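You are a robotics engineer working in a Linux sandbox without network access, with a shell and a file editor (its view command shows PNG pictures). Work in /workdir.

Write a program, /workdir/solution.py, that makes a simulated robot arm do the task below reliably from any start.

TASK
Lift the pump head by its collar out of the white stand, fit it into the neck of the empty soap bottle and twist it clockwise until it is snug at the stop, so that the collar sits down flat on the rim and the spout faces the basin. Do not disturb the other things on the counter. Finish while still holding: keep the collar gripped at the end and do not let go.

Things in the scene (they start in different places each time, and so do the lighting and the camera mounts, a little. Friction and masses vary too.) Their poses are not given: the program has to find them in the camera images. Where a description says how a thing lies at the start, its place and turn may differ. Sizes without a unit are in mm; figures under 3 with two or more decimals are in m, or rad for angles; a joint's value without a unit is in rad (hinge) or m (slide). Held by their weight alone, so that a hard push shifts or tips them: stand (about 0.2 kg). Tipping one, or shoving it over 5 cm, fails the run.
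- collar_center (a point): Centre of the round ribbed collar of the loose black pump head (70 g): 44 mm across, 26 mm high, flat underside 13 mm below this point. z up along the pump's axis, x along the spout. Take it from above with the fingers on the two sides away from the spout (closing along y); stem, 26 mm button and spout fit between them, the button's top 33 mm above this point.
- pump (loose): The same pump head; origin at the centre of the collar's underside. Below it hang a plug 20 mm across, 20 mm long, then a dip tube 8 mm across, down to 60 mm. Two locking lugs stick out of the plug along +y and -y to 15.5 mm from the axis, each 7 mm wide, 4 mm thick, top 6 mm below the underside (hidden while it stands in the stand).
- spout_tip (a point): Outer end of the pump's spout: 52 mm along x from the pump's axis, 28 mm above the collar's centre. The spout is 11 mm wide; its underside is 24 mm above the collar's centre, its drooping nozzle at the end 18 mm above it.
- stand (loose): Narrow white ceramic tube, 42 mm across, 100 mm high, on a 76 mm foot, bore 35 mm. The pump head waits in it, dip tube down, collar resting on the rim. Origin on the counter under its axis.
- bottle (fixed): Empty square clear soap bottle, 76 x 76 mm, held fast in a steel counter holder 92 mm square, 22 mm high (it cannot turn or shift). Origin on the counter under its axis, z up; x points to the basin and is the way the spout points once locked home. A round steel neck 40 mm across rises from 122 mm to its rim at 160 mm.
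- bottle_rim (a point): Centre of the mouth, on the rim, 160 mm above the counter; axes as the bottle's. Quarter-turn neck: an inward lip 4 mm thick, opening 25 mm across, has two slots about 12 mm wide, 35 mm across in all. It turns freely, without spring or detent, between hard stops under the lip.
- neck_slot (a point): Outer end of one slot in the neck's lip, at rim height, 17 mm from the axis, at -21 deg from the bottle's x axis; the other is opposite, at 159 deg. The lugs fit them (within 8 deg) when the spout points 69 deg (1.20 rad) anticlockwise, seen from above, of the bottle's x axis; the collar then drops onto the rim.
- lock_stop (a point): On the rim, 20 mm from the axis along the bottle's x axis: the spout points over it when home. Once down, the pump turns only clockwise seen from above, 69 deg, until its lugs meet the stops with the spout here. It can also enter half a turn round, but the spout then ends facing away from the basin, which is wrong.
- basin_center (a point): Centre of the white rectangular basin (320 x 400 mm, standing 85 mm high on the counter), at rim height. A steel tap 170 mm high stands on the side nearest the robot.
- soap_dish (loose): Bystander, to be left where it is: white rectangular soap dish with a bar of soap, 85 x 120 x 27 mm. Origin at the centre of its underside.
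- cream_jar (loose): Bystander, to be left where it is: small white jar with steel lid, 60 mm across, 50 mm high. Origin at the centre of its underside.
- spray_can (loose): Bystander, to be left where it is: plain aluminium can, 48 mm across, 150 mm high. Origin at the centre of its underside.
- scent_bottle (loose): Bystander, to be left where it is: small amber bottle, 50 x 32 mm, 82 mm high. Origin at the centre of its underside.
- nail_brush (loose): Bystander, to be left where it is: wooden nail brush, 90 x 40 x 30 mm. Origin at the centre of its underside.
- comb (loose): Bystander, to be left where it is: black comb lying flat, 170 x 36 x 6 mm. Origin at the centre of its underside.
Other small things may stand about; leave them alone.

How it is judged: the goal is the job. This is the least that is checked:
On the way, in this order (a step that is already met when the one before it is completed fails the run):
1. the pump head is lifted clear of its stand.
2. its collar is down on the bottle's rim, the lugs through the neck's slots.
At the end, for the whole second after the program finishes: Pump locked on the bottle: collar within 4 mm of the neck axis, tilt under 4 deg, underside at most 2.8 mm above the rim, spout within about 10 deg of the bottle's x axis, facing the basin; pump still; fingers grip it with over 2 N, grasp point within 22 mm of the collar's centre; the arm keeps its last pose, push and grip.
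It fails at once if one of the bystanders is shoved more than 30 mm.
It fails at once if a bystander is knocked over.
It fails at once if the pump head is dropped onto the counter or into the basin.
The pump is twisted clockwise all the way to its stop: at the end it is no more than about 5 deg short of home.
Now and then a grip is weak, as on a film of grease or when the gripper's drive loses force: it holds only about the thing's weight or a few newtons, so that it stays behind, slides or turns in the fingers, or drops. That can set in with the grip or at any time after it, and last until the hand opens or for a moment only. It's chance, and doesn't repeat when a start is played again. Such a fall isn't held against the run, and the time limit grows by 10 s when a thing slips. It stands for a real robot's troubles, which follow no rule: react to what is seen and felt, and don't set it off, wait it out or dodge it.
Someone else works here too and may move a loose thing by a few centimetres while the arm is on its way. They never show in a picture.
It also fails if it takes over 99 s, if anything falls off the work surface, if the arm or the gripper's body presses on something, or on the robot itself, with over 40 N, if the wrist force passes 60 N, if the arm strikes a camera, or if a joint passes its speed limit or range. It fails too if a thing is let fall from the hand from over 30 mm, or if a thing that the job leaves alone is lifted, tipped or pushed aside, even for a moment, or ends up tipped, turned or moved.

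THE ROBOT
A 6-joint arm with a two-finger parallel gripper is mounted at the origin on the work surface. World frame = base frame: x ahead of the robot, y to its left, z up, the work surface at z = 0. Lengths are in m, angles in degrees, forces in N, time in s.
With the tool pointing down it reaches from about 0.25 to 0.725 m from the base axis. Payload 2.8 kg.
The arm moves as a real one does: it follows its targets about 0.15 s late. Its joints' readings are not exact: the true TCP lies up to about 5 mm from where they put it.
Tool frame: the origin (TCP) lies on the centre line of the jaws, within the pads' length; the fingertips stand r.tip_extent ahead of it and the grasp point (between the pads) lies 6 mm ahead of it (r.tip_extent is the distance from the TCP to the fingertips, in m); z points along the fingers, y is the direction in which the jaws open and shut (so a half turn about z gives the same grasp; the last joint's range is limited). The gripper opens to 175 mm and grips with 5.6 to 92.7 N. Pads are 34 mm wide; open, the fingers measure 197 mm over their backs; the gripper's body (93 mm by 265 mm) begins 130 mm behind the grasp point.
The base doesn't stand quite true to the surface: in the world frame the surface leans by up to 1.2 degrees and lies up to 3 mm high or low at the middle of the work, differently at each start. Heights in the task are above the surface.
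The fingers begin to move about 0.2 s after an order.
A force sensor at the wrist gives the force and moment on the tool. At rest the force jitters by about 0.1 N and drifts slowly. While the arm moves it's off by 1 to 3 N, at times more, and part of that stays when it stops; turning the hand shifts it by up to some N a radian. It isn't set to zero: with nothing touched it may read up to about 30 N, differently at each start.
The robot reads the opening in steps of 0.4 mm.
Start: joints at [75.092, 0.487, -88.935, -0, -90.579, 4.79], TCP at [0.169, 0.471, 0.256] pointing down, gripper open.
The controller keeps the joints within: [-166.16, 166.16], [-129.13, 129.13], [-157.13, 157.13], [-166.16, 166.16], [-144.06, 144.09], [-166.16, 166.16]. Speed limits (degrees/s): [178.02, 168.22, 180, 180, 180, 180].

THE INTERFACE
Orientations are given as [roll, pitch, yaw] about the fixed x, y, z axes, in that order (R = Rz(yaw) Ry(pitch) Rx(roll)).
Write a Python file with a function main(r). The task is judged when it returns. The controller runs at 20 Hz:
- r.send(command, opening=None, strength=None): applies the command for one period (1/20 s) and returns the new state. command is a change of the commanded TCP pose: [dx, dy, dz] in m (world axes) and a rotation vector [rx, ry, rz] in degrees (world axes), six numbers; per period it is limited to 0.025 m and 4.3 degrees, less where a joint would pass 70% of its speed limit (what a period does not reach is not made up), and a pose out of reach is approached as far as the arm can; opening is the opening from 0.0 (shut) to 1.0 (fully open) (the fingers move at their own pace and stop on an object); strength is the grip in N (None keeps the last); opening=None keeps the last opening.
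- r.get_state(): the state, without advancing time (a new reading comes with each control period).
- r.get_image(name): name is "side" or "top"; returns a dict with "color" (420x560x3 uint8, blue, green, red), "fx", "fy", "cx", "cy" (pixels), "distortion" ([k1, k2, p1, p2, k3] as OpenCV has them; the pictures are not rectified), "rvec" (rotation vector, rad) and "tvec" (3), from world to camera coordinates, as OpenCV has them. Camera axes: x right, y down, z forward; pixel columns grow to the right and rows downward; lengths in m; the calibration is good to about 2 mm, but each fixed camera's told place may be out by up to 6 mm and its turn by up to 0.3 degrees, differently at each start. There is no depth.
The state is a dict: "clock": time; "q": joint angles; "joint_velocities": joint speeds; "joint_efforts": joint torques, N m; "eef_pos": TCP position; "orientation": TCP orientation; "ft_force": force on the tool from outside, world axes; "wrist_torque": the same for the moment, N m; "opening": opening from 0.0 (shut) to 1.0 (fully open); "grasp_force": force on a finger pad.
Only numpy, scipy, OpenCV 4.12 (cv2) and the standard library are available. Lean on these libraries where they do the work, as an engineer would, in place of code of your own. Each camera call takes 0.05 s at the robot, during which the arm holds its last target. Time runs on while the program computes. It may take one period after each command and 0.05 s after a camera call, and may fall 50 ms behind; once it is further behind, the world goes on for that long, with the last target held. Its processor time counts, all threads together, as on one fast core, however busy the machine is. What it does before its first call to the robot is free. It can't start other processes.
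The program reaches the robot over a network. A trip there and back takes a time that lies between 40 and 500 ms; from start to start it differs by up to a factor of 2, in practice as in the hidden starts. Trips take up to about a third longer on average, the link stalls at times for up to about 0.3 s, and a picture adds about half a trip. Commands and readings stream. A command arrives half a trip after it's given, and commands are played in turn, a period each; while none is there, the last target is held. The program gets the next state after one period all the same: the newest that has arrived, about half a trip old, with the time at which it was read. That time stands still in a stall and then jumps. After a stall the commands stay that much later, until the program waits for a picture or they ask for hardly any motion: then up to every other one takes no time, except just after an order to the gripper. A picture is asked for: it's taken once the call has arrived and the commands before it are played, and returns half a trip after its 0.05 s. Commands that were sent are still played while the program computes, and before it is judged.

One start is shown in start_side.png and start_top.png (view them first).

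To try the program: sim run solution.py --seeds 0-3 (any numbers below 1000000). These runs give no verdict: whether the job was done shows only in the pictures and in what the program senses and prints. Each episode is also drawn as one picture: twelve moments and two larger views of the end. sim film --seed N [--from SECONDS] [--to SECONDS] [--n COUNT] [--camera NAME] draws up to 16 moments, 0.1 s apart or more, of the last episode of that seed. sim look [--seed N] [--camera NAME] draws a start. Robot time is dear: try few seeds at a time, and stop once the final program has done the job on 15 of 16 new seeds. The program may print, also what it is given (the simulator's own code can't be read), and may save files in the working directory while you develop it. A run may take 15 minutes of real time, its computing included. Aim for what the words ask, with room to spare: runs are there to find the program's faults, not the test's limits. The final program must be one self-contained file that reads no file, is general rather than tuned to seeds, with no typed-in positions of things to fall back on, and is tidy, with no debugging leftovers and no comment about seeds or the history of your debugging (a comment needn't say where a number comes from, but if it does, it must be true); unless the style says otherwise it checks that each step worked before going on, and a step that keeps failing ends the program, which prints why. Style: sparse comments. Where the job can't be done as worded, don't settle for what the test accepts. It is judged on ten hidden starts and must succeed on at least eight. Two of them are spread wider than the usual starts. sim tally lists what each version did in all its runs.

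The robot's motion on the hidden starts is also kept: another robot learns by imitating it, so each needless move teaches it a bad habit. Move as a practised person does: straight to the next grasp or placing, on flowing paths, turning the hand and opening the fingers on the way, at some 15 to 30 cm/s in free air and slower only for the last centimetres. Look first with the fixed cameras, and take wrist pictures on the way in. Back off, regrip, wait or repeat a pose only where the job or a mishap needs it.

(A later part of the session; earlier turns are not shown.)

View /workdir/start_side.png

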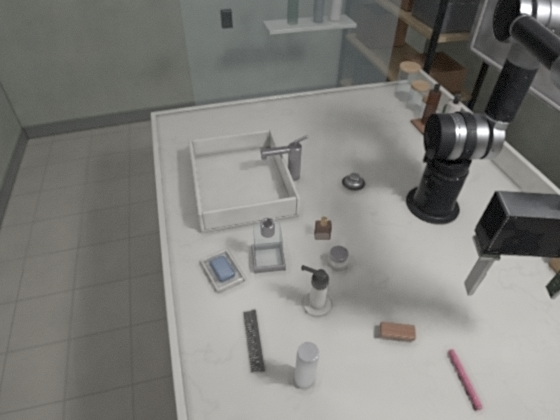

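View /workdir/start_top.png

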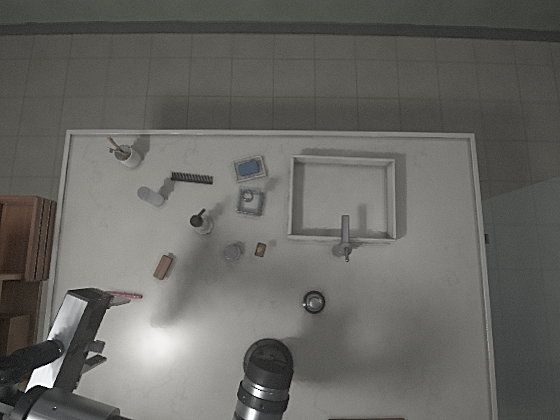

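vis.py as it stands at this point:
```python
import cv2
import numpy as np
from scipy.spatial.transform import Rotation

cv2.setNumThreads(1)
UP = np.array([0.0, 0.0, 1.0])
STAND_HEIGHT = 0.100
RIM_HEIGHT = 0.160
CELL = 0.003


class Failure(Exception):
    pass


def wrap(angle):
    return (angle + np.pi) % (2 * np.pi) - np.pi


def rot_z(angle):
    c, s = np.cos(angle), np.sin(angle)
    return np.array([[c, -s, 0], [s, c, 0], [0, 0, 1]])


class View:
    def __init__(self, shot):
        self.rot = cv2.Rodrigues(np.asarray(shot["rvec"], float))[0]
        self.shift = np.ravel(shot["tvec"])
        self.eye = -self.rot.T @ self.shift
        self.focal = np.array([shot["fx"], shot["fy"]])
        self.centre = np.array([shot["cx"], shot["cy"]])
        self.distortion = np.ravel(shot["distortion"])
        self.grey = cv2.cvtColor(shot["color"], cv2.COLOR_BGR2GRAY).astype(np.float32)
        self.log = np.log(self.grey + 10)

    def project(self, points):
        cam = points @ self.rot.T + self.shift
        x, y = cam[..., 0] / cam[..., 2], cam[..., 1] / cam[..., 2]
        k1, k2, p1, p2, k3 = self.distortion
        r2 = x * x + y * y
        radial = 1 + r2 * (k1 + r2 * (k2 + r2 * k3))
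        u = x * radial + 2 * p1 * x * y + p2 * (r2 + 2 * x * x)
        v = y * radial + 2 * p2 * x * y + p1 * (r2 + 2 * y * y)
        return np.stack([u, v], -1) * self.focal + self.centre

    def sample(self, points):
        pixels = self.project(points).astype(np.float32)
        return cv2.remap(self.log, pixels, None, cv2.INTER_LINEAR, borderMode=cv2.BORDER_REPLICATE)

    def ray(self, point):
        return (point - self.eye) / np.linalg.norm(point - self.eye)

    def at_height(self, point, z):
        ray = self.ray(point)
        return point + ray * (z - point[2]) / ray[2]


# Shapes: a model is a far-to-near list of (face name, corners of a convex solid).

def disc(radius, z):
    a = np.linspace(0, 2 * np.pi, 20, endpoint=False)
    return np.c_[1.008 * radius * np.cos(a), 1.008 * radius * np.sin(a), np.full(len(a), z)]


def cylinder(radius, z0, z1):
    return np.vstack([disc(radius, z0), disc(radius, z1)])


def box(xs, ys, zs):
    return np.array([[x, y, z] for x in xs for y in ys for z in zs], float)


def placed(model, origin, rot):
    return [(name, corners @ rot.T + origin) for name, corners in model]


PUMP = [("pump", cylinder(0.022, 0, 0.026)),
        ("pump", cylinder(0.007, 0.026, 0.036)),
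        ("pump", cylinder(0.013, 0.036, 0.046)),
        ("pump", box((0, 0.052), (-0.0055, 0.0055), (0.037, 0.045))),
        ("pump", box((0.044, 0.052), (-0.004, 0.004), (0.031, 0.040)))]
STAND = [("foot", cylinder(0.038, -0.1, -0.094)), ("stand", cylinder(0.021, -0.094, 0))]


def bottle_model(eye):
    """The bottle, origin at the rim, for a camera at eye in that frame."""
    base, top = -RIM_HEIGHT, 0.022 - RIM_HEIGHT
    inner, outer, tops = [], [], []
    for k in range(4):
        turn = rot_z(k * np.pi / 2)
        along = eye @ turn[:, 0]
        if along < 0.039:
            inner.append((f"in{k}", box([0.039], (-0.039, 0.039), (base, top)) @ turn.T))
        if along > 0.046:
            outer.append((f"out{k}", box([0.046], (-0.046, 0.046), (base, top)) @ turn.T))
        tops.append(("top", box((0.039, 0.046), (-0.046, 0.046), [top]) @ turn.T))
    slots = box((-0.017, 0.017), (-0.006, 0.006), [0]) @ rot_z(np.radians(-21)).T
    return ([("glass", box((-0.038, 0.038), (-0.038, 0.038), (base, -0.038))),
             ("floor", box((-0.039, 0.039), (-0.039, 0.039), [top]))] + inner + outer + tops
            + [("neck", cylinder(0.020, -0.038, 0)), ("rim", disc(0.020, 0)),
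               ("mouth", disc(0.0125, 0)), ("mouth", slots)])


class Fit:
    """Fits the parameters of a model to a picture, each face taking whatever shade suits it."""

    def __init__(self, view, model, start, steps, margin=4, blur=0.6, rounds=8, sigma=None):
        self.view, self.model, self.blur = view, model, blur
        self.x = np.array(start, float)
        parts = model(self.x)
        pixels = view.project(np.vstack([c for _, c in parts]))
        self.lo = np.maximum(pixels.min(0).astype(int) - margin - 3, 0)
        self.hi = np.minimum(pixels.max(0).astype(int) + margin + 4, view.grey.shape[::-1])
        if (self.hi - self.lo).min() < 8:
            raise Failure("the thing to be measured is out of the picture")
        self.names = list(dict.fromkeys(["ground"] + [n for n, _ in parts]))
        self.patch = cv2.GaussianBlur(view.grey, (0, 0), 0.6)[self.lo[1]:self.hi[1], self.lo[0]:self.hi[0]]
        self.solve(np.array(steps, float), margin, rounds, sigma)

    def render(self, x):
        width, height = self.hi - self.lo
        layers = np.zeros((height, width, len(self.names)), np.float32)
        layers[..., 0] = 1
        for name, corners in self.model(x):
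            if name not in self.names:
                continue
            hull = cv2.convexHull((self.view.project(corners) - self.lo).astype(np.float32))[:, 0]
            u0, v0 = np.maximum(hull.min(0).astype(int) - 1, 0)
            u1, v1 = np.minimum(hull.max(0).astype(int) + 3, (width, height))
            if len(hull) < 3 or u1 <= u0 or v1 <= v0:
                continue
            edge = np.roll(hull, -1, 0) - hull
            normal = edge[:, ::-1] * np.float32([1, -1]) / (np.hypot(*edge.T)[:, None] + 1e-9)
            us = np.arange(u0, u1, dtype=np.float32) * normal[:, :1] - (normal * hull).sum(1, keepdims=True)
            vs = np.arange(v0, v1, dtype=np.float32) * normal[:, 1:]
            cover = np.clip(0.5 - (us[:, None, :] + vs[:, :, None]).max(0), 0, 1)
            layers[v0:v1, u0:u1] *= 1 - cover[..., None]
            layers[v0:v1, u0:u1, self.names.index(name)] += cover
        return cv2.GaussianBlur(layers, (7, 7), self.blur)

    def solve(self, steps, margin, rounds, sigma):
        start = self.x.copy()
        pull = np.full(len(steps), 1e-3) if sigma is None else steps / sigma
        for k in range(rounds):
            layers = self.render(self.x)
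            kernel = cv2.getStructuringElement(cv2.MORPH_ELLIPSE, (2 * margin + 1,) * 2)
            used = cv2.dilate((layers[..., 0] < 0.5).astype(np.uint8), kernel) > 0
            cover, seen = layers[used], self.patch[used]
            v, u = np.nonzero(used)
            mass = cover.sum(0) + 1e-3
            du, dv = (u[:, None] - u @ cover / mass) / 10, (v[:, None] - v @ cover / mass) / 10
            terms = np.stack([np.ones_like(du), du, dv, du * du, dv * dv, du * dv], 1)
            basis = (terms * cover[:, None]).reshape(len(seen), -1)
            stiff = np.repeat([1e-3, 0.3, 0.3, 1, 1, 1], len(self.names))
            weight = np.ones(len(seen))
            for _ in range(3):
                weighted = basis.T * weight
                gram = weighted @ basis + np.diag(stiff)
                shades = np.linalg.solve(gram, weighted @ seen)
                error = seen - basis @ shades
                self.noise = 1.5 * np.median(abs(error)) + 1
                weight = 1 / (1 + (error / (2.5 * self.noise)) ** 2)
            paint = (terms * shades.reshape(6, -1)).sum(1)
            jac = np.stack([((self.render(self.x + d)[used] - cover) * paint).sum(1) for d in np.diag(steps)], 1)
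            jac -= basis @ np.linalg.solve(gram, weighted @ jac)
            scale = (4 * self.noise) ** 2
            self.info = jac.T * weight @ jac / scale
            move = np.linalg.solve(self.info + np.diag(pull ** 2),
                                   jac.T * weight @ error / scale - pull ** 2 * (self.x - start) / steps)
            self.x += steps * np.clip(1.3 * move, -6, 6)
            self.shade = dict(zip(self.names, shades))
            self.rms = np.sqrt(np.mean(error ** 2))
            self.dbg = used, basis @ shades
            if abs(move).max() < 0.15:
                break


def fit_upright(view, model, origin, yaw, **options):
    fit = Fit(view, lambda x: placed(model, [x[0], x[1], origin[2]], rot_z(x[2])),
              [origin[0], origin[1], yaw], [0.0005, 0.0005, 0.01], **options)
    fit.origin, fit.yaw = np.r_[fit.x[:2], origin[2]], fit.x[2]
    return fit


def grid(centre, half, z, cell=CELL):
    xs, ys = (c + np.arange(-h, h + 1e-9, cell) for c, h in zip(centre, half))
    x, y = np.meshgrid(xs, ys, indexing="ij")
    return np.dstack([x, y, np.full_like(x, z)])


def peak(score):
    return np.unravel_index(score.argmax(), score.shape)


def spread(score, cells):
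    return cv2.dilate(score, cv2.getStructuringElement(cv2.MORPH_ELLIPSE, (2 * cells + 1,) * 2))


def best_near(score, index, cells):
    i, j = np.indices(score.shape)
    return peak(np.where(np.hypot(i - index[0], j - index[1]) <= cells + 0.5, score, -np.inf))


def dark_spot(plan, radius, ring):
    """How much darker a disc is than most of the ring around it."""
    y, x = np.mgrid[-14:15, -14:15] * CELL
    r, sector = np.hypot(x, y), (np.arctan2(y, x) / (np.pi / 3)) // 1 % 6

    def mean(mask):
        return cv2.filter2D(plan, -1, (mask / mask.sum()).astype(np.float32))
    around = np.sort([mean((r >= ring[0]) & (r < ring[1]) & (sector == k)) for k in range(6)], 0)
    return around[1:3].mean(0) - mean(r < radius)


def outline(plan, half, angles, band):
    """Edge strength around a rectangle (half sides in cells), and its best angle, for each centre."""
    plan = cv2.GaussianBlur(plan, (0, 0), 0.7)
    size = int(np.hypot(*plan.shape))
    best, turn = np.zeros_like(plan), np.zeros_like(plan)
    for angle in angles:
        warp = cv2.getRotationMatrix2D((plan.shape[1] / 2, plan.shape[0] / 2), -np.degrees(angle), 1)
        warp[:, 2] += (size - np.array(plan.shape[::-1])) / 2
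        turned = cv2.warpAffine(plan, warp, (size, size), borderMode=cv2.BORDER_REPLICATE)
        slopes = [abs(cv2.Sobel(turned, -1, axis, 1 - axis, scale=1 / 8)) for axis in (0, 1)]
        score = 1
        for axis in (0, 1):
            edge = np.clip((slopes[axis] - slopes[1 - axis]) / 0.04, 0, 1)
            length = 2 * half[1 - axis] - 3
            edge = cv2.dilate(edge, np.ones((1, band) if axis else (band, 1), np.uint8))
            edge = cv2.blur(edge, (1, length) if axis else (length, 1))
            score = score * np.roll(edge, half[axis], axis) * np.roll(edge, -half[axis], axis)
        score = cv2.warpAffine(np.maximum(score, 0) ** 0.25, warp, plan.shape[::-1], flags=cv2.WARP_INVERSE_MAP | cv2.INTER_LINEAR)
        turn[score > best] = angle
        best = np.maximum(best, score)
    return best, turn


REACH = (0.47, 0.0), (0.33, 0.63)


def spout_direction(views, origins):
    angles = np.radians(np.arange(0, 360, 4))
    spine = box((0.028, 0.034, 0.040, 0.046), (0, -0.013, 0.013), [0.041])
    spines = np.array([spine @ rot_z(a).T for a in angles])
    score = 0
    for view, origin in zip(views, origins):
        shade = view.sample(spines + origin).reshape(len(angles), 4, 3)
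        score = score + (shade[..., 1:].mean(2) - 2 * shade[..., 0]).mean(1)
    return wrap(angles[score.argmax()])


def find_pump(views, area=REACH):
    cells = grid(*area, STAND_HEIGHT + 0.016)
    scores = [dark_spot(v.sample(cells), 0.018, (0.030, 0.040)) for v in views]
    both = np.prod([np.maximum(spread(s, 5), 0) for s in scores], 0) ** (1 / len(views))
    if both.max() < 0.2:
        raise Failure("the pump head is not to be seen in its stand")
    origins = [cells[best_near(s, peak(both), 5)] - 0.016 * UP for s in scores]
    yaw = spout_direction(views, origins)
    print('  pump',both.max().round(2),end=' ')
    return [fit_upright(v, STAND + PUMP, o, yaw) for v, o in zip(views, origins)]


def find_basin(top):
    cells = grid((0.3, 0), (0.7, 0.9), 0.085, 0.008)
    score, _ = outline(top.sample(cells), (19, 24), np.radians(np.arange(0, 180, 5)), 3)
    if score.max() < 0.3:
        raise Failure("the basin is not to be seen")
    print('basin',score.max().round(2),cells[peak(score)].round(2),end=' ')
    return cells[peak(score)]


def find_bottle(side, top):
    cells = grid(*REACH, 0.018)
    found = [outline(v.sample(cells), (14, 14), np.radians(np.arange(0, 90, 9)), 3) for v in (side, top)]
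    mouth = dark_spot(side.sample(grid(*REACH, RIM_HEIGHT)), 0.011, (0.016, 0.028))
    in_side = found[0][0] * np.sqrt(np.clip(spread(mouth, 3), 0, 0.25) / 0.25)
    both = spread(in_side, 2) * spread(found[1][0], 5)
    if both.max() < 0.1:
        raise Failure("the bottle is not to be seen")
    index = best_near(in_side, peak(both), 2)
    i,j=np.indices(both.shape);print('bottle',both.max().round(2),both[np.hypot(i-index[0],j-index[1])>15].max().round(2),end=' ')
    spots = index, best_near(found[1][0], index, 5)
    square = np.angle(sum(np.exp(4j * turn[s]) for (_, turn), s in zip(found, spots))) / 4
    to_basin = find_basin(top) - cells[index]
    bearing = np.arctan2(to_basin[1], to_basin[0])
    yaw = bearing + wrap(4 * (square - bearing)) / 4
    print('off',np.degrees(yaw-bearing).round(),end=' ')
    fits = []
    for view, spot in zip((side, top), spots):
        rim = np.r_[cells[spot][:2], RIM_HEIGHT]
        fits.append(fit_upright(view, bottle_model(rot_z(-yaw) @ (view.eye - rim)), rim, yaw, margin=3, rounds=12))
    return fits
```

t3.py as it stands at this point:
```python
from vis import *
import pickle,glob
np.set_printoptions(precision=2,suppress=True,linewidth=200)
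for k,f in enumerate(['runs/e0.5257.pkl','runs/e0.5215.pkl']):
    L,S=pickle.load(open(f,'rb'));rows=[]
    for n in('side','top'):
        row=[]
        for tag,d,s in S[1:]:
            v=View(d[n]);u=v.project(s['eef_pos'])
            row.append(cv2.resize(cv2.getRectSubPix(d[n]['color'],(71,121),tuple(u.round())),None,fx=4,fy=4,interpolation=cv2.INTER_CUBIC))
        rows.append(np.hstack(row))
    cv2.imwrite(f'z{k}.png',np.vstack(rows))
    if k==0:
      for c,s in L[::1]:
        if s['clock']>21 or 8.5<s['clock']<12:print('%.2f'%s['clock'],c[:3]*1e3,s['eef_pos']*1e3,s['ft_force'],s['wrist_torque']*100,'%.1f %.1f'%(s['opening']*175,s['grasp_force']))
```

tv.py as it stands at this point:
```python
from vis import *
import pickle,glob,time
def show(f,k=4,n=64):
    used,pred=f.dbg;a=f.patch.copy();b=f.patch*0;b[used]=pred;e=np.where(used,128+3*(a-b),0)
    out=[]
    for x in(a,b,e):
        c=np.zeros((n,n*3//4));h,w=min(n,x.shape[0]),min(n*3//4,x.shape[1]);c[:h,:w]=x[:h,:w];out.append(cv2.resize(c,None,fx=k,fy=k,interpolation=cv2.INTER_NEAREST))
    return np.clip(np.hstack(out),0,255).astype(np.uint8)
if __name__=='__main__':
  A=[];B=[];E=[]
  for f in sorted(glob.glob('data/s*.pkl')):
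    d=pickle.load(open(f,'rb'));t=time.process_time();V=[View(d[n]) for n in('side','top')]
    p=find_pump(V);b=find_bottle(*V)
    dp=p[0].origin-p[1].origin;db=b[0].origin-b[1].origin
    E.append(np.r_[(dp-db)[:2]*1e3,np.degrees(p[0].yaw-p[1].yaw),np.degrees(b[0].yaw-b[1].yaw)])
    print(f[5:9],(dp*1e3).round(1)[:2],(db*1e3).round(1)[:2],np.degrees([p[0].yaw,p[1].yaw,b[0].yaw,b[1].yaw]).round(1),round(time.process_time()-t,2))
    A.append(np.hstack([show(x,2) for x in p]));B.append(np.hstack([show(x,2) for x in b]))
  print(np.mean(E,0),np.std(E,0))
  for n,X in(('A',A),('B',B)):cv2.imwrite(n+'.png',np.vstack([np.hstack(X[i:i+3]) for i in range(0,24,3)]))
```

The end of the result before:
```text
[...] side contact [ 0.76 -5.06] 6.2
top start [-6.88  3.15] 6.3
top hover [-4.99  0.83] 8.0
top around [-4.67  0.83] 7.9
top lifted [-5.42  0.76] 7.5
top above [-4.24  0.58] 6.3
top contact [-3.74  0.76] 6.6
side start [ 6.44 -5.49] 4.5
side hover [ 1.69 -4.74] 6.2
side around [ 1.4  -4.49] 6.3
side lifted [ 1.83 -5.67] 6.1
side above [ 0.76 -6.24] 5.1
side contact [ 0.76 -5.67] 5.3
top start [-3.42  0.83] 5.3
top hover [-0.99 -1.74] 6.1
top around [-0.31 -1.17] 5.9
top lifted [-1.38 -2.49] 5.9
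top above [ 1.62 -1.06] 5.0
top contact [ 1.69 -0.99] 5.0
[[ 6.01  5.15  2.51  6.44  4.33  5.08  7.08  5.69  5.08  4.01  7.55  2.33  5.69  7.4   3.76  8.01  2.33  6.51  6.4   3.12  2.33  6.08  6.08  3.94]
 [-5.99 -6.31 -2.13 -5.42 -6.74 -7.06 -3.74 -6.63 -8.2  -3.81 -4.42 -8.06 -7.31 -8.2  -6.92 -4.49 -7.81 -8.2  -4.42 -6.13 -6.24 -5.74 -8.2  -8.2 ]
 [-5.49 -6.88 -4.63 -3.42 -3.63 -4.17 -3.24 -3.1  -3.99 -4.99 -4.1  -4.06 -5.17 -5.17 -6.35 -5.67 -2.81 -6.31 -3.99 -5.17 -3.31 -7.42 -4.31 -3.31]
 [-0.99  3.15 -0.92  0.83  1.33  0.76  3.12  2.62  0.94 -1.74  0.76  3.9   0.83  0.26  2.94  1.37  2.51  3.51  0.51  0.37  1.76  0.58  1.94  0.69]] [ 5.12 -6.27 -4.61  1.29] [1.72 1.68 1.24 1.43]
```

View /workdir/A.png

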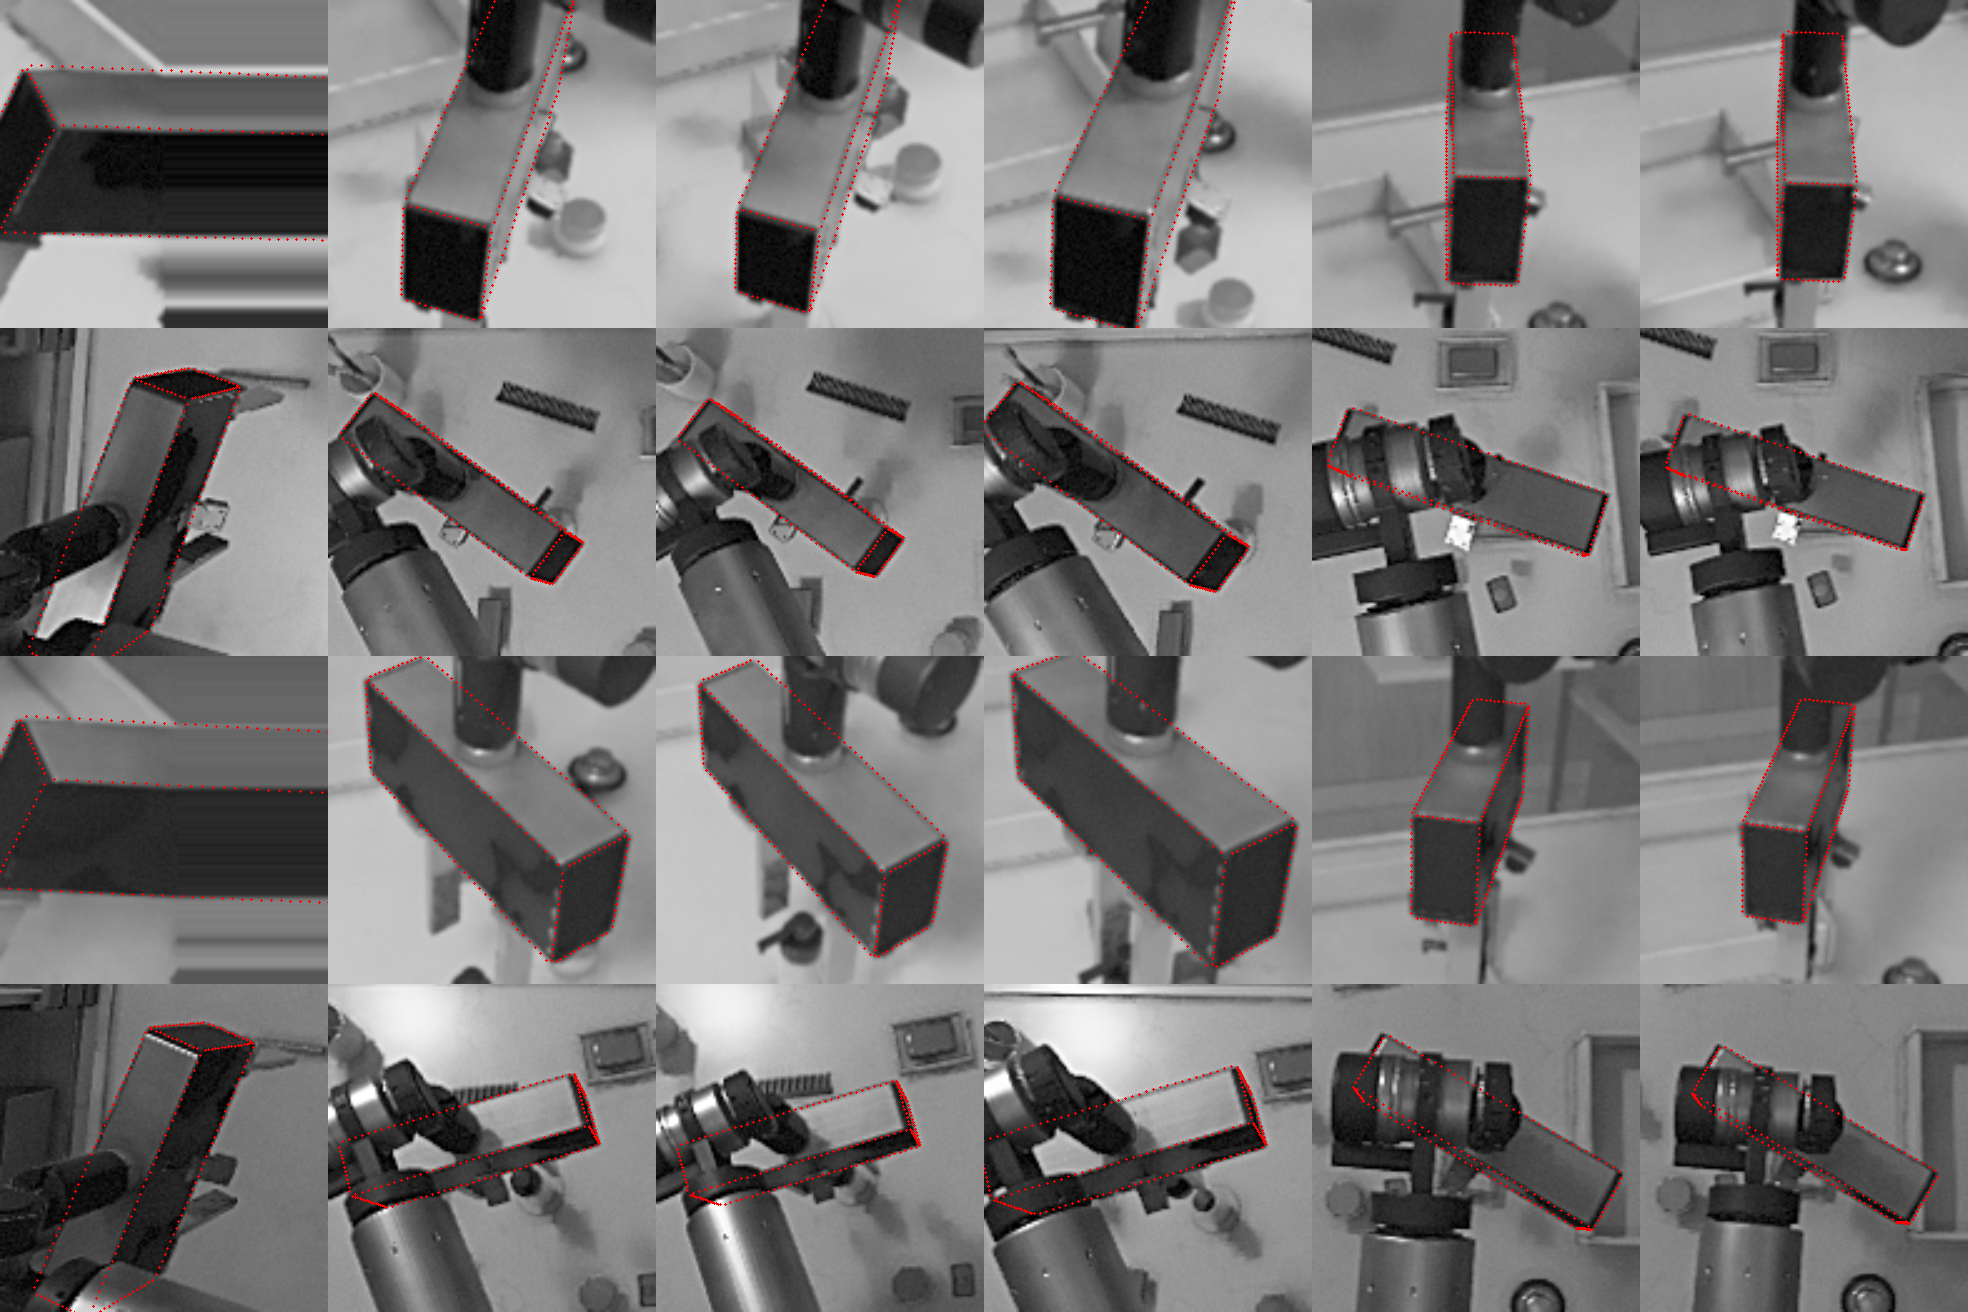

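```bash
cd /workdir; cat > solution.py <<'E'
"""Lift the pump head out of its stand, fit it into the soap bottle and twist it home."""
from collections import deque, namedtuple
from itertools import product

import cv2
import numpy as np
from scipy.ndimage import convolve1d
from scipy.optimize import least_squares
from scipy.spatial.transform import Rotation

cv2.setNumThreads(1)

DEG = np.pi / 180
UP = np.array([0.0, 0.0, 1.0])
PERIOD = 0.05
FULL_OPENING = 0.175

STAND_HEIGHT = 0.100
RIM_HEIGHT = 0.160
COLLAR = 0.044
PLUG_DEPTH = 0.020
LUG_DEPTH = 0.010
TUBE_DEPTH = 0.060
LOCK_TURN = 69 * DEG

# The hand's frame has its origin at the TCP, z up and the jaws along y.
BODY = np.array([[-0.0302, -0.133, 0.138], [0.0302, 0.133, 0.2445]])
SENSOR_HEIGHT = 0.260
GRIP_HEIGHT = 0.021
GRIP_FORCE = 50.0
WIDE = 0.085

CELL = 0.003
REACH = (0.47, 0.0), (0.33, 0.63)


class Failure(Exception):
    pass


def wrap(angle):
    return (angle + np.pi) % (2 * np.pi) - np.pi


def rot_z(angle):
    c, s = np.cos(angle), np.sin(angle)
    return np.array([[c, -s, 0], [s, c, 0], [0, 0, 1]])


def rot_y(angle):
    c, s = np.cos(angle), np.sin(angle)
    return np.array([[c, 0, s], [0, 1, 0], [-s, 0, c]])


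def hand_axes(pose):
    """A pose of the hand is [x, y, z, yaw, pitch]."""
    return rot_z(pose[3]) @ rot_y(pose[4])


def raised(pose, height):
    return pose + [0, 0, height, 0, 0]


# ---------------------------------------------------------------- shapes
# A model is a far-to-near list of (face name, corners of a convex solid).

def disc(radius, z):
    a = np.linspace(0, 2 * np.pi, 24, endpoint=False)
    return np.c_[radius * np.cos(a), radius * np.sin(a), np.full(len(a), z)]


def cylinder(radius, z0, z1):
    return np.vstack([disc(radius, z0), disc(radius, z1)])


def box(xs, ys, zs):
    return np.array(list(product(xs, ys, zs)), float)


def placed(model, origin, rot):
    return [(name, corners @ rot.T + origin) for name, corners in model]


PUMP = [("pump", cylinder(0.022, 0, 0.026)),
        ("pump", cylinder(0.007, 0.026, 0.036)),
        ("pump", cylinder(0.013, 0.036, 0.046)),
        ("pump", box((0, 0.052), (-0.0055, 0.0055), (0.037, 0.045))),
        ("pump", box((0.044, 0.052), (-0.004, 0.004), (0.031, 0.040)))]
SPOUT = box((0.030, 0.036, 0.042, 0.048), [0], [0.041])
STAND = [("stand", cylinder(0.021, -STAND_HEIGHT, 0))]


def bottle_models(eye):
    """Holder and neck, origin at the rim, for a camera at eye in that frame."""
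    base, top, shoulder = -RIM_HEIGHT, 0.022 - RIM_HEIGHT, -0.038
    walls, tops, glass = [], [], []
    for k in range(4):
        turn = rot_z(k * np.pi / 2)
        x = 0.046 if eye @ turn[:, 0] > 0.043 else 0.039
        walls.append((f"wall{k}", box([x], (-x, x), (base, top)) @ turn.T))
        tops.append(("top", box((0.039, 0.046), (-0.046, 0.046), [top]) @ turn.T))
        glass.append((f"glass{k}", box([0.038], (-0.038, 0.038), (top, shoulder)) @ turn.T))
    floor = [("floor", box((-0.039, 0.039), (-0.039, 0.039), [top]))]
    slots = box((-0.017, 0.017), (-0.006, 0.006), [0]) @ rot_z(LOCK_TURN - np.pi / 2).T
    neck = [("neck", cylinder(0.020, shoulder, 0)), ("rim", disc(0.020, 0)),
            ("mouth", disc(0.0125, 0)), ("mouth", slots), ("bore", disc(0.017, shoulder))]
    return floor + walls + tops + glass, neck


def hand_solids(gap):
    """Corners (low, high) of the finger on -y, the finger on +y and the body."""
    finger = np.array([[-0.017, gap / 2, -0.017], [0.017, gap / 2 + 0.012, BODY[0, 2]]])
    return [np.sort(finger * [1, -1, 1], 0), finger, BODY]


def hidden(view, points, pose, gap, margin=0.0):
    """Which of the points the hand hides from the camera."""
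    axes = hand_axes(pose)
    start = (points - pose[:3]) @ axes
    ray = (view.eye - pose[:3]) @ axes - start
    hit = np.zeros(points.shape[:-1], bool)
    for low, high in hand_solids(gap):
        a, b = (low - margin - start) / ray, (high + margin - start) / ray
        hit |= np.maximum(np.minimum(a, b).max(-1), 0) < np.maximum(a, b).min(-1)
    return hit


# ---------------------------------------------------------------- pictures

class View:
    def __init__(self, name, shot):
        self.name = name
        self.rot = cv2.Rodrigues(np.asarray(shot["rvec"], float))[0]
        self.eye = -self.rot.T @ np.ravel(shot["tvec"])
        self.focal = np.array([shot["fx"], shot["fy"]])
        self.centre = np.array([shot["cx"], shot["cy"]])
        self.distortion = np.ravel(shot["distortion"])
        grey = cv2.cvtColor(shot["color"], cv2.COLOR_BGR2GRAY).astype(np.float32)
        self.grey = cv2.GaussianBlur(grey, (0, 0), 0.6)
        self.log = np.log(grey + 10)

    def project(self, points):
        # cv2.projectPoints always builds a Jacobian, too slow for whole grids.
        cam = (points - self.eye) @ self.rot.T
        x, y = cam[..., 0] / cam[..., 2], cam[..., 1] / cam[..., 2]
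        k1, k2, p1, p2, k3 = self.distortion
        r2 = x * x + y * y
        radial = 1 + r2 * (k1 + r2 * (k2 + r2 * k3))
        u = x * radial + 2 * p1 * x * y + p2 * (r2 + 2 * x * x)
        v = y * radial + 2 * p2 * x * y + p1 * (r2 + 2 * y * y)
        return np.stack([u, v], -1) * self.focal + self.centre

    def sample(self, points):
        pixels = self.project(points).astype(np.float32)
        return cv2.remap(self.log, pixels, None, cv2.INTER_LINEAR, borderMode=cv2.BORDER_REPLICATE)


class Fit:
    """Fits a model's parameters to a picture, each face taking whatever smooth shade suits it.

    Only pixels near the faces named in focus count. sigma is how far each parameter is
    expected to lie from zero; x is the result and deviation its uncertainty.
    """

    def __init__(self, view, model, sigma, start=None, focus=None, margin=3):
        self.view, self.model, self.sigma = view, model, np.array(sigma)
        self.x = np.zeros(len(sigma)) if start is None else np.array(start, float)
        parts = model(self.x)
        self.names = list(dict.fromkeys(["ground"] + [name for name, _ in parts]))
        focus = focus or self.names[1:]
        self.focus = [self.names.index(name) for name in focus]
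        self.kernel = cv2.getStructuringElement(cv2.MORPH_ELLIPSE, (2 * margin + 1,) * 2)
        pixels = view.project(np.vstack([c for name, c in parts if name in focus]))
        self.low = np.maximum(pixels.min(0).astype(int) - margin - 3, 0)
        high = np.minimum(pixels.max(0).astype(int) + margin + 4, view.grey.shape[::-1])
        if (high - self.low).min() < 8:
            raise Failure("the thing to be measured is out of the picture")
        self.patch = view.grey[self.low[1]:high[1], self.low[0]:high[0]]
        for _ in range(12):
            if self.improve() < 0.05:
                break

    def render(self, x):
        """The share of each pixel that each face covers."""
        layers = np.zeros(self.patch.shape + (len(self.names),), np.float32)
        layers[..., 0] = 1
        for name, corners in self.model(x):
            hull = cv2.convexHull((self.view.project(corners) - self.low).astype(np.float32))[:, 0]
            u0, v0 = np.maximum(hull.min(0).astype(int) - 1, 0)
            u1, v1 = np.minimum(hull.max(0).astype(int) + 3, self.patch.shape[::-1])
            if len(hull) < 3 or u1 <= u0 or v1 <= v0:
                continue
            edge = np.roll(hull, -1, 0) - hull
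            normal = edge[:, ::-1] * np.float32([1, -1]) / (np.hypot(*edge.T)[:, None] + 1e-9)
            us = np.arange(u0, u1, dtype=np.float32) * normal[:, :1] - (normal * hull).sum(1)[:, None]
            vs = np.arange(v0, v1, dtype=np.float32) * normal[:, 1:]
            cover = np.clip(0.5 - (us[:, None, :] + vs[:, :, None]).max(0), 0, 1)
            window = layers[v0:v1, u0:u1]
            if name == "bore":
                cover *= window[..., self.names.index("mouth")]
            elif not name.startswith("glass"):
                window *= 1 - cover[..., None]
            window[..., self.names.index(name)] += cover
        return cv2.GaussianBlur(layers, (5, 5), 0.65)

    def improve(self):
        """One robust Gauss-Newton step; returns its size in pixels."""
        layers = self.render(self.x)
        used = cv2.dilate((layers[..., self.focus].sum(2) > 0.4).astype(np.uint8), self.kernel) > 0
        if used.sum() < 30:
            raise Failure("the thing to be measured is hidden")
        cover, seen = layers[used], self.patch[used]
        mass = cover.sum(0) + 1e-3
        dv, du = ((c[:, None] - c @ cover / mass) / 10 for c in np.nonzero(used))
        terms = np.stack([np.ones_like(du), du, dv, du * du, dv * dv, du * dv], 1)
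        basis = (terms * cover[:, None]).reshape(len(seen), -1)
        ridge = np.diag(np.repeat([1e-3, 0.5, 0.5, 3, 3, 3], len(self.names)))
        weight = np.ones(len(seen))
        for _ in range(3):
            weighted = basis.T * weight
            gram = weighted @ basis + ridge
            shades = np.linalg.solve(gram, weighted @ seen)
            error = seen - basis @ shades
            noise = 1.5 * np.median(abs(error)) + 1
            weight = 1 / (1 + (error / (2.5 * noise)) ** 2)
        self.contrast = 1 - shades[self.focus[0]] / max(shades[0], 1)
        paint = (terms * shades.reshape(6, -1)).sum(1)
        steps = np.minimum(self.sigma / 20, 0.01)
        jac = np.stack([((self.render(self.x + d)[used] - cover) * paint).sum(1) for d in np.diag(steps)], 1) / steps
        jac -= basis @ np.linalg.solve(gram, weighted @ jac)
        weight /= (3 * noise) ** 2
        cov = np.linalg.inv(jac.T * weight @ jac + np.diag(self.sigma ** -2))
        self.deviation = np.sqrt(np.diag(cov))
        move = cov @ (jac.T * weight @ error - self.x / self.sigma ** 2)
        before, after = (self.view.project(np.vstack([c for _, c in self.model(x)])) for x in (self.x, self.x + move))
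        size = abs(after - before).max()
        self.x += move * min(1.3, 1.5 / (size + 1e-9))
        return size


def grid(centre, half, z, cell=CELL):
    xs, ys = (c + np.arange(-h, h + 1e-9, cell) for c, h in zip(centre, half))
    x, y = np.meshgrid(xs, ys, indexing="ij")
    return np.dstack([x, y, np.full_like(x, z)])


def peak(score):
    return np.unravel_index(score.argmax(), score.shape)


def peak_near(score, index, cells):
    i, j = np.indices(score.shape)
    return peak(np.where(np.hypot(i - index[0], j - index[1]) <= cells + 0.5, score, -np.inf))


def spread(score, cells):
    return cv2.dilate(score, cv2.getStructuringElement(cv2.MORPH_ELLIPSE, (2 * cells + 1,) * 2))


def dark_spot(plan, radius, ring):
    """How much darker a disc is than most of the ring around it, for each centre."""
    y, x = np.mgrid[-14:15, -14:15] * CELL
    r, sector = np.hypot(x, y), np.arctan2(y, x) // (np.pi / 3) % 6

    def mean(mask):
        return cv2.filter2D(plan, -1, (mask / mask.sum()).astype(np.float32))

    around = np.sort([mean((r >= ring[0]) & (r < ring[1]) & (sector == k)) for k in range(6)], 0)
    return around[1:3].mean(0) - mean(r < radius)


def outline(plan, half, angles):
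    """Edge strength around a rectangle (half sides in cells) and its best angle, for each centre."""
    plan = cv2.GaussianBlur(plan, (0, 0), 0.7)
    size, shape = int(np.hypot(*plan.shape)), plan.shape[::-1]
    best, turn = np.zeros_like(plan), np.zeros_like(plan)
    for angle in angles:
        warp = cv2.getRotationMatrix2D((shape[0] / 2, shape[1] / 2), -angle / DEG, 1)
        warp[:, 2] += (size - np.array(shape)) / 2
        turned = cv2.warpAffine(plan, warp, (size, size), borderMode=cv2.BORDER_REPLICATE)
        slopes = [abs(cv2.Sobel(turned, -1, axis, 1 - axis, scale=1 / 8)) for axis in (0, 1)]
        score = 1
        for axis in (0, 1):
            length = 2 * half[1 - axis] - 3
            edge = np.clip((slopes[axis] - slopes[1 - axis]) / 0.04, 0, 1)
            edge = cv2.dilate(edge, np.ones((1, 3) if axis else (3, 1), np.uint8))
            edge = cv2.blur(edge, (1, length) if axis else (length, 1))
            score = score * np.roll(edge, half[axis], axis) * np.roll(edge, -half[axis], axis)
        score = cv2.warpAffine(np.maximum(score, 0) ** 0.25, warp, shape, flags=cv2.WARP_INVERSE_MAP | cv2.INTER_LINEAR)
        turn[score > best] = angle
        best = np.maximum(best, score)
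    return best, turn


# point lies on the camera's ray to the thing; yaw_sigma is the uncertainty of yaw.
Sighting = namedtuple("Sighting", "view point yaw yaw_sigma", defaults=(None, None))


def mean_yaw(sightings):
    return np.angle(sum(np.exp(1j * s.yaw) / s.yaw_sigma ** 2 for s in sightings))


def fit_pump(view, origin, yaw):
    fit = Fit(view, lambda x: placed(STAND + PUMP, origin + [x[0], x[1], 0], rot_z(yaw + x[2])),
              (0.01, 0.01, 0.2), focus=["pump"])
    return Sighting(view, origin + [*fit.x[:2], 0], yaw + fit.x[2], fit.deviation[2])


def find_pump(views, area=REACH):
    """The pump head upright in its stand, as each view has it."""
    cells = grid(*area, STAND_HEIGHT + 0.016)
    scores = [dark_spot(v.sample(cells), 0.018, (0.030, 0.040)) for v in views]
    both = np.prod([np.maximum(spread(s, 5), 0) for s in scores], 0) ** (1 / len(views))
    if both.max() < 0.2:
        raise Failure("the pump head is not to be seen in its stand")
    origins = [cells[peak_near(s, peak(both), 5)] - 0.016 * UP for s in scores]
    yaws = np.arange(-180, 180, 4) * DEG
    spouts = np.array([SPOUT @ rot_z(yaw).T for yaw in yaws])
    shade = sum(v.sample(spouts + o).mean(1) for v, o in zip(views, origins))
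    yaw = yaws[(2 * shade - (np.roll(shade, 5) + np.roll(shade, -5)) / 2).argmin()]
    return [fit_pump(v, o, yaw) for v, o in zip(views, origins)]


def find_basin(top):
    cells = grid((0.3, 0), (0.7, 0.9), 0.085, 0.008)
    score, _ = outline(top.sample(cells), (19, 24), np.arange(0, 180, 5) * DEG)
    if score.max() < 0.4:
        raise Failure("the basin is not to be seen")
    return cells[peak(score)]


def fit_bottle(view, rim, yaw):
    holder, neck = bottle_models(rot_z(-yaw) @ (view.eye - rim))

    def model(x):
        origin, rot = rim + [x[0], x[1], 0], rot_z(yaw + x[2])
        return placed(holder, origin, rot) + placed(neck, origin + [x[3], x[4], 0], rot)

    fit = Fit(view, model, (0.01, 0.01, 0.2, 0.0015, 0.0015), margin=2)
    origin = rim + [*fit.x[:2], 0]
    return (Sighting(view, origin - (RIM_HEIGHT - 0.015) * UP, yaw + fit.x[2], fit.deviation[2]),
            Sighting(view, origin + [*fit.x[3:], 0]))


def find_bottle(side, top):
    """Sightings of the holder and of the rim, as each view has them."""
    cells = grid(*REACH, 0.018)
    found = [outline(v.sample(cells), (14, 14), np.arange(0, 90, 9) * DEG) for v in (side, top)]
    mouth = dark_spot(side.sample(grid(*REACH, RIM_HEIGHT)), 0.011, (0.016, 0.028))
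    in_side = found[0][0] * np.sqrt(np.clip(spread(mouth, 3) / 0.25, 0, 1))
    both = spread(in_side, 2) * spread(found[1][0], 5)
    if both.max() < 0.25:
        raise Failure("the bottle is not to be seen")
    index = peak_near(in_side, peak(both), 2)
    spots = index, peak_near(found[1][0], index, 5)
    square = np.angle(sum(np.exp(4j * turn[spot]) for (_, turn), spot in zip(found, spots))) / 4
    to_basin = find_basin(top) - cells[index]
    bearing = np.arctan2(to_basin[1], to_basin[0])
    yaw = bearing + wrap(4 * (square - bearing)) / 4
    return zip(*(fit_bottle(v, np.r_[cells[spot][:2], RIM_HEIGHT], yaw) for v, spot in zip((side, top), spots)))


def find_hand(view, pose, guess):
    """Where the centre of the gripper's body appears, by matching the edges of its box."""
    axes = hand_axes(pose)
    centre = guess
    corners = BODY - BODY.mean(0)
    facing = ((view.eye - centre) @ axes - corners) * [[-1], [1]] > 0
    points, along = [], []
    for k, a, b in product(range(3), (0, 1), (0, 1)):
        i, j = (k + 1) % 3, (k + 2) % 3
        if facing[a, i] or facing[b, j]:
            edge = np.zeros(((16, 36, 18)[k], 3))
            edge[:, i], edge[:, j] = corners[a, i], corners[b, j]
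            edge[:, k] = np.linspace(corners[0, k] + 0.005, corners[1, k] - 0.005, len(edge))
            points.append(edge)
            along.append(edge + 0.001 * np.eye(3)[k])
    points, along = (np.vstack(p) @ axes.T for p in (points, along))
    tangent = view.project(along + centre) - view.project(points + centre)
    normal = 0.7 * tangent[:, ::-1] * [1, -1] / np.linalg.norm(tangent, axis=1, keepdims=True)
    across = np.linalg.svd([centre - view.eye])[2][1:]
    for reach, step in ((0.015, 0.0015), (0.0015, 0.0005), (0.0004, 0.0001)):
        centres = centre + grid((0, 0), (reach, reach), 0, step)[..., :2].reshape(-1, 2) @ across
        pixels = view.project(centres[:, None] + points)
        one, other = (cv2.remap(view.grey, (pixels + n).astype(np.float32), None, cv2.INTER_CUBIC,
                                borderMode=cv2.BORDER_REPLICATE) for n in (normal, -normal))
        centre = centres[np.sqrt(abs(one - other) + 3).mean(1).argmax()]
    return Sighting(view, centre)


# How the pump sits in the hand: its origin along x and z, and its pitch and yaw.
Hold = namedtuple("Hold", "x z pitch yaw")


def held_pose(hold):
    return np.array([hold[0], 0, hold[1]]), rot_y(hold[2]) @ rot_z(hold[3])


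def hand_for(hold, origin, heading):
    """The pose of the hand that has the pump upright at origin with its spout along heading."""
    pose = np.r_[origin, heading - hold.yaw, -hold.pitch]
    pose[:3] -= hand_axes(pose) @ held_pose(hold)[0]
    return pose


def find_held(view, pose, hold):
    """How the pump sits in a hand that appears at pose; hold is how it is believed to sit."""
    axes = hand_axes(pose)
    *fingers, body = [box(*solid.T) for solid in hand_solids(COLLAR)]
    far, near = fingers if (view.eye - pose[:3]) @ axes[:, 1] > 0 else fingers[::-1]

    def shifted(x):
        # The pump pitches about the middle of the pads.
        origin = rot_y(x[2]) @ (held_pose(hold)[0] + 0.006 * UP) - 0.006 * UP
        return Hold(origin[0] + x[0], origin[2] + x[1], hold.pitch + x[2], hold.yaw + x[3])

    def model(x):
        parts = [("far", far)] + placed(PUMP, *held_pose(shifted(x))) + [("near", near), ("body", body)]
        return placed(parts, pose[:3], axes)

    def fit(sigma, start=None):
        return Fit(view, model, sigma, start, focus=["pump"])

    loose = (0.008, 0.008, 8 * DEG, 8 * DEG)
    fits = [fit(loose, (0, z, 0, 0)) for z in (0, -0.008, 0.008, -0.016, 0.016)]
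    return [(shifted(f.x), f) for f in fits]


class Survey:
    """Bundle adjustment that places the things in the arm's own frame.

    The unknowns are each camera's error, the counter's height and lean, the arm's small
    error at each look, and the places of the things.
    """

    def __init__(self):
        self.x = np.zeros(0)
        self.prior = np.zeros(0)
        self.sigma = np.zeros(0)
        self.sightings = []
        self.cameras = {name: self.unknown([0.004] * 3 + [0.2 * DEG] * 3) for name in ("side", "top")}
        self.counter = self.unknown([0.003, 0.011, 0.011])
        self.middle = None

    def unknown(self, sigma, value=0.0):
        first = len(self.x)
        self.sigma = np.r_[self.sigma, sigma]
        self.prior = np.r_[self.prior, np.zeros(len(sigma)) + value]
        self.x = np.r_[self.x, self.prior[first:]]
        return slice(first, len(self.x))

    def thing(self, near):
        if self.middle is None:
            self.middle = near[:2]
        return self.unknown([0.1, 0.1], near[:2])

    def place(self, thing, height, x=None):
        x = self.x if x is None else x
        level, lean = x[self.counter][0], x[self.counter][1:]
        return np.r_[x[thing] - height * lean, level + lean @ (x[thing] - self.middle) + height]

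    def apparent(self, view, point, x=None):
        """Where a point seems to lie by the camera's told calibration."""
        error = (self.x if x is None else x)[self.cameras[view.name]]
        return point + error[:3] + np.cross(error[3:], point - view.eye)

    def add_thing(self, thing, sighting, sigma):
        self.sightings.append((sighting, lambda x: self.place(thing, sighting.point[2], x), sigma))

    def add_hand(self, views, poses):
        """Takes in the hand as the views show it and returns the slice of the arm's error there."""
        error = self.unknown([0.001] * 3)
        for view, pose in zip(views, poses):
            centre = pose[:3] + hand_axes(pose) @ BODY.mean(0)
            sighting = find_hand(view, pose, self.apparent(view, centre))
            self.sightings.append((sighting, lambda x, c=centre: c + x[error], 0.0006))
        return error

    def misses(self, x):
        rows = []
        for sighting, locate, sigma in self.sightings:
            ray = sighting.point - sighting.view.eye
            miss = self.apparent(sighting.view, locate(x), x) - sighting.point
            rows.append((miss - ray * (miss @ ray) / (ray @ ray)) / sigma)
        return np.array(rows)

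    def solve(self):
        self.x = least_squares(lambda x: np.r_[self.misses(x).ravel(), (x - self.prior) / self.sigma],
                               self.x, x_scale=self.sigma, loss="huber", f_scale=2.0, max_nfev=8).x
E
cat > tv.py <<'E'
from solution import *
import solution,pickle,glob,time
np.set_printoptions(precision=1,suppress=True,linewidth=200)
def pose_of(s):
    R=Rotation.from_euler('xyz',s['orientation'],degrees=True);o=s['orientation'];return np.r_[s['eef_pos'],o[2]*DEG,o[1]*DEG]
if __name__=='__main__':
  L,S=pickle.load(open('runs/e0.5257.pkl','rb'));p0=pose_of(S[0][2])
  M=[];E=[];H=[]
  for f in sorted(glob.glob('data/s*.pkl')):
    d=pickle.load(open(f,'rb'));t=time.process_time();V=[View(n,d[n]) for n in('side','top')]
    p=find_pump(V);h,n=find_bottle(*V);s=Survey()
    P=s.thing(p[0].point);B=s.thing(n[0].point)
    for x in p:s.add_thing(P,x,.0007)
    for x,g in zip(h+n,(.001,.0015,.0007,.0015)):s.add_thing(B,x,g)
    s.add_hand(V[1:],[p0]);s.solve()
    c=p0[:3]+BODY.mean(0);H.append([find_hand(v,p0,c).point-c for v in V])
    m=s.misses(s.x)*np.array([g for *_,g in s.sightings])[:,None]*1e3;M.append(m)
    dp=p[0].point-p[1].point;dh=h[0].point-h[1].point;dn=n[0].point-n[1].point
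    E.append(np.r_[(dh-dp)[:2]*1e3,(dn-dp)[:2]*1e3,(dn-dh)[:2]*1e3,(p[0].yaw-p[1].yaw)/DEG,(h[0].yaw-h[1].yaw)/DEG])
    print(f[5:9],E[-1],np.array([x.yaw_sigma for x in p+list(h)])/DEG,s.x[s.counter]*1e3,round(time.process_time()-t,2))
  print(np.mean(E,0),np.std(E,0));print(np.mean(M,0),np.std(M,0));print(np.mean(H,0)*1e3)
E
OPENBLAS_NUM_THREADS=1 python3 tv.py
```

```text
s000 [ 4.3  8.6  2.1  8.1 -2.3 -0.5  3.  -0.8] [0.8 1.2 0.4 0.6] [0.7 0.6 3. ] 0.42
s001 [ 0.1 -0.3 -1.6 -1.9 -1.8 -1.6 -2.2 -0. ] [0.8 1.5 0.5 0.5] [ 0.4 -0.7 -0.4] 0.47
s002 [-5.7 16.8 -5.6 14.4  0.2 -2.4  0.3 -0.9] [1.  1.2 0.3 1.1] [-0.9  1.   8.2] 0.38
s003 [-2.9  0.2 -2.1  0.8  0.9  0.6 -3.1 -1.3] [0.8 1.  0.3 0.5] [-1.2  7.7 -7.1] 0.4
s004 [ 4.5 -3.6  5.7 -2.8  1.2  0.8  1.2 -2.4] [0.8 1.3 0.4 0.5] [-0.7 -7.5 -0. ] 0.43
s005 [-4.4  1.5 -6.7 -0.1 -2.2 -1.6  0.6  1.9] [0.7 1.1 0.3 0.8] [ 0.6  3.2 -2.4] 0.47
s006 [-5.4 -0.7 -6.3 -0.2 -1.   0.5 -2.7  1.2] [0.7 1.1 0.4 0.7] [-0.2  0.4 -1.1] 0.43
s007 [ 0.3  3.3  0.1  3.2 -0.3 -0.1 -1.6  0.7] [0.8 1.3 0.4 0.5] [1.  2.2 8. ] 0.52
s008 [-3.3 -2.5 -0.3 -1.9  3.1  0.6 -1.1  2.5] [1.2 1.4 0.3 1. ] [ 0.6  0.9 -1.4] 0.4
s009 [1.  4.8 1.3 5.4 0.3 0.6 0.  0.3] [1.7 1.1 0.3 0.9] [-1.3 -2.5  2.5] 0.48
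s010 [11.1  7.4 11.9  8.1  0.8  0.6  1.4 -1.7] [0.6 1.2 0.4 0.7] [-0.8 -4.9  7.9] 0.52
s011 [-0.  -3.5 -0.4 -1.7 -0.3  1.8  0.  -3.8] [0.6 1.7 0.2 0.8] [-0.7  0.3  0. ] 0.46
s012 [  4.3 -11.5   3.7 -11.2  -0.6   0.3  -1.6  -0. ] [0.7 1.7 0.4 0.6] [ -0.4   1.8 -11.9] 0.47
s013 [-2.6 -4.2 -0.8 -1.3  1.8  2.8  1.2  1.8] [0.8 0.9 0.3 0.6] [ 1.3 -0.9 -1.4] 0.47
s014 [-13.8  -5.3 -14.9  -7.   -1.1  -1.7  -2.4   5.3] [0.8 1.3 0.6 1. ] [ 0.5  3.5 -3.4] 0.56
s015 [ -3.5  -7.5   1.7 -10.    5.3  -2.6  -1.8   0.4] [0.7 1.2 0.3 0.7] [-0.2 -0.1 -3.3] 0.49
s016 [-2.1 -5.5 -2.6 -4.1 -0.5  1.4  0.2  1.6] [1.  1.4 0.2 0.6] [-0.1  0.3 -5.3] 0.41
s017 [ 3.7  7.2  2.2  5.3 -1.6 -1.9  0.8  0.5] [0.8 1.1 0.4 0.6] [1.6 1.2 2. ] 0.48
s018 [-7.4  7.3 -6.1  5.8  1.2 -1.4 -0.7 -0.6] [0.7 1.1 0.4 0.7] [-0.3  0.5  0.7] 0.4
s019 [ 0.5 -5.7 -1.1 -6.1 -1.6 -0.4  3.5 -0.5] [0.6 1.6 0.3 0.8] [ 0.8  0.6 -1.4] 0.4
s020 [ 3.3 -3.2  0.3 -1.7 -3.   1.5  0.2  0.8] [0.6 1.4 0.5 0.6] [-0.   6.7 -4.9] 0.47
s021 [-2.7 -4.9 -1.6 -3.2  1.   1.6  0.5  0.6] [0.7 1.1 0.2 0.6] [ 0.5 -2.7 -6.5] 0.47
s022 [-2.4  5.4 -0.3  1.1  2.1 -4.3 -0.5  1.4] [0.6 1.3 0.8 0.5] [0.1 7.9 2.6] 0.52
s023 [-0.8  1.  -1.6  0.4 -0.8 -0.6 -1.5  1.6] [0.9 1.3 0.3 0.5] [ 0.2 -0.  -1.8] 0.44
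[-1.   0.2 -1.  -0.   0.  -0.2 -0.3  0.4] [4.9 6.3 4.9 5.8 1.8 1.6 1.7 1.8]
[[-0.2 -0.4  0.3]
 [ 0.   0.4  0.1]
 [-0.1 -0.4  0.4]
 [-0.7  0.3 -0.1]
 [ 0.1  0.  -0.1]
 [-0.3  0.8 -0. ]
 [ 0.4 -0.3 -0.3]] [[0.9 1.  0.6]
 [1.5 1.5 0.4]
 [1.2 0.7 0.6]
 [3.4 1.9 0.6]
 [0.7 0.5 0.5]
 [3.3 1.8 0.7]
 [1.  1.3 0.8]]
[[-2.8  1.3  2.7]
 [-1.9  2.7  2.1]]
```

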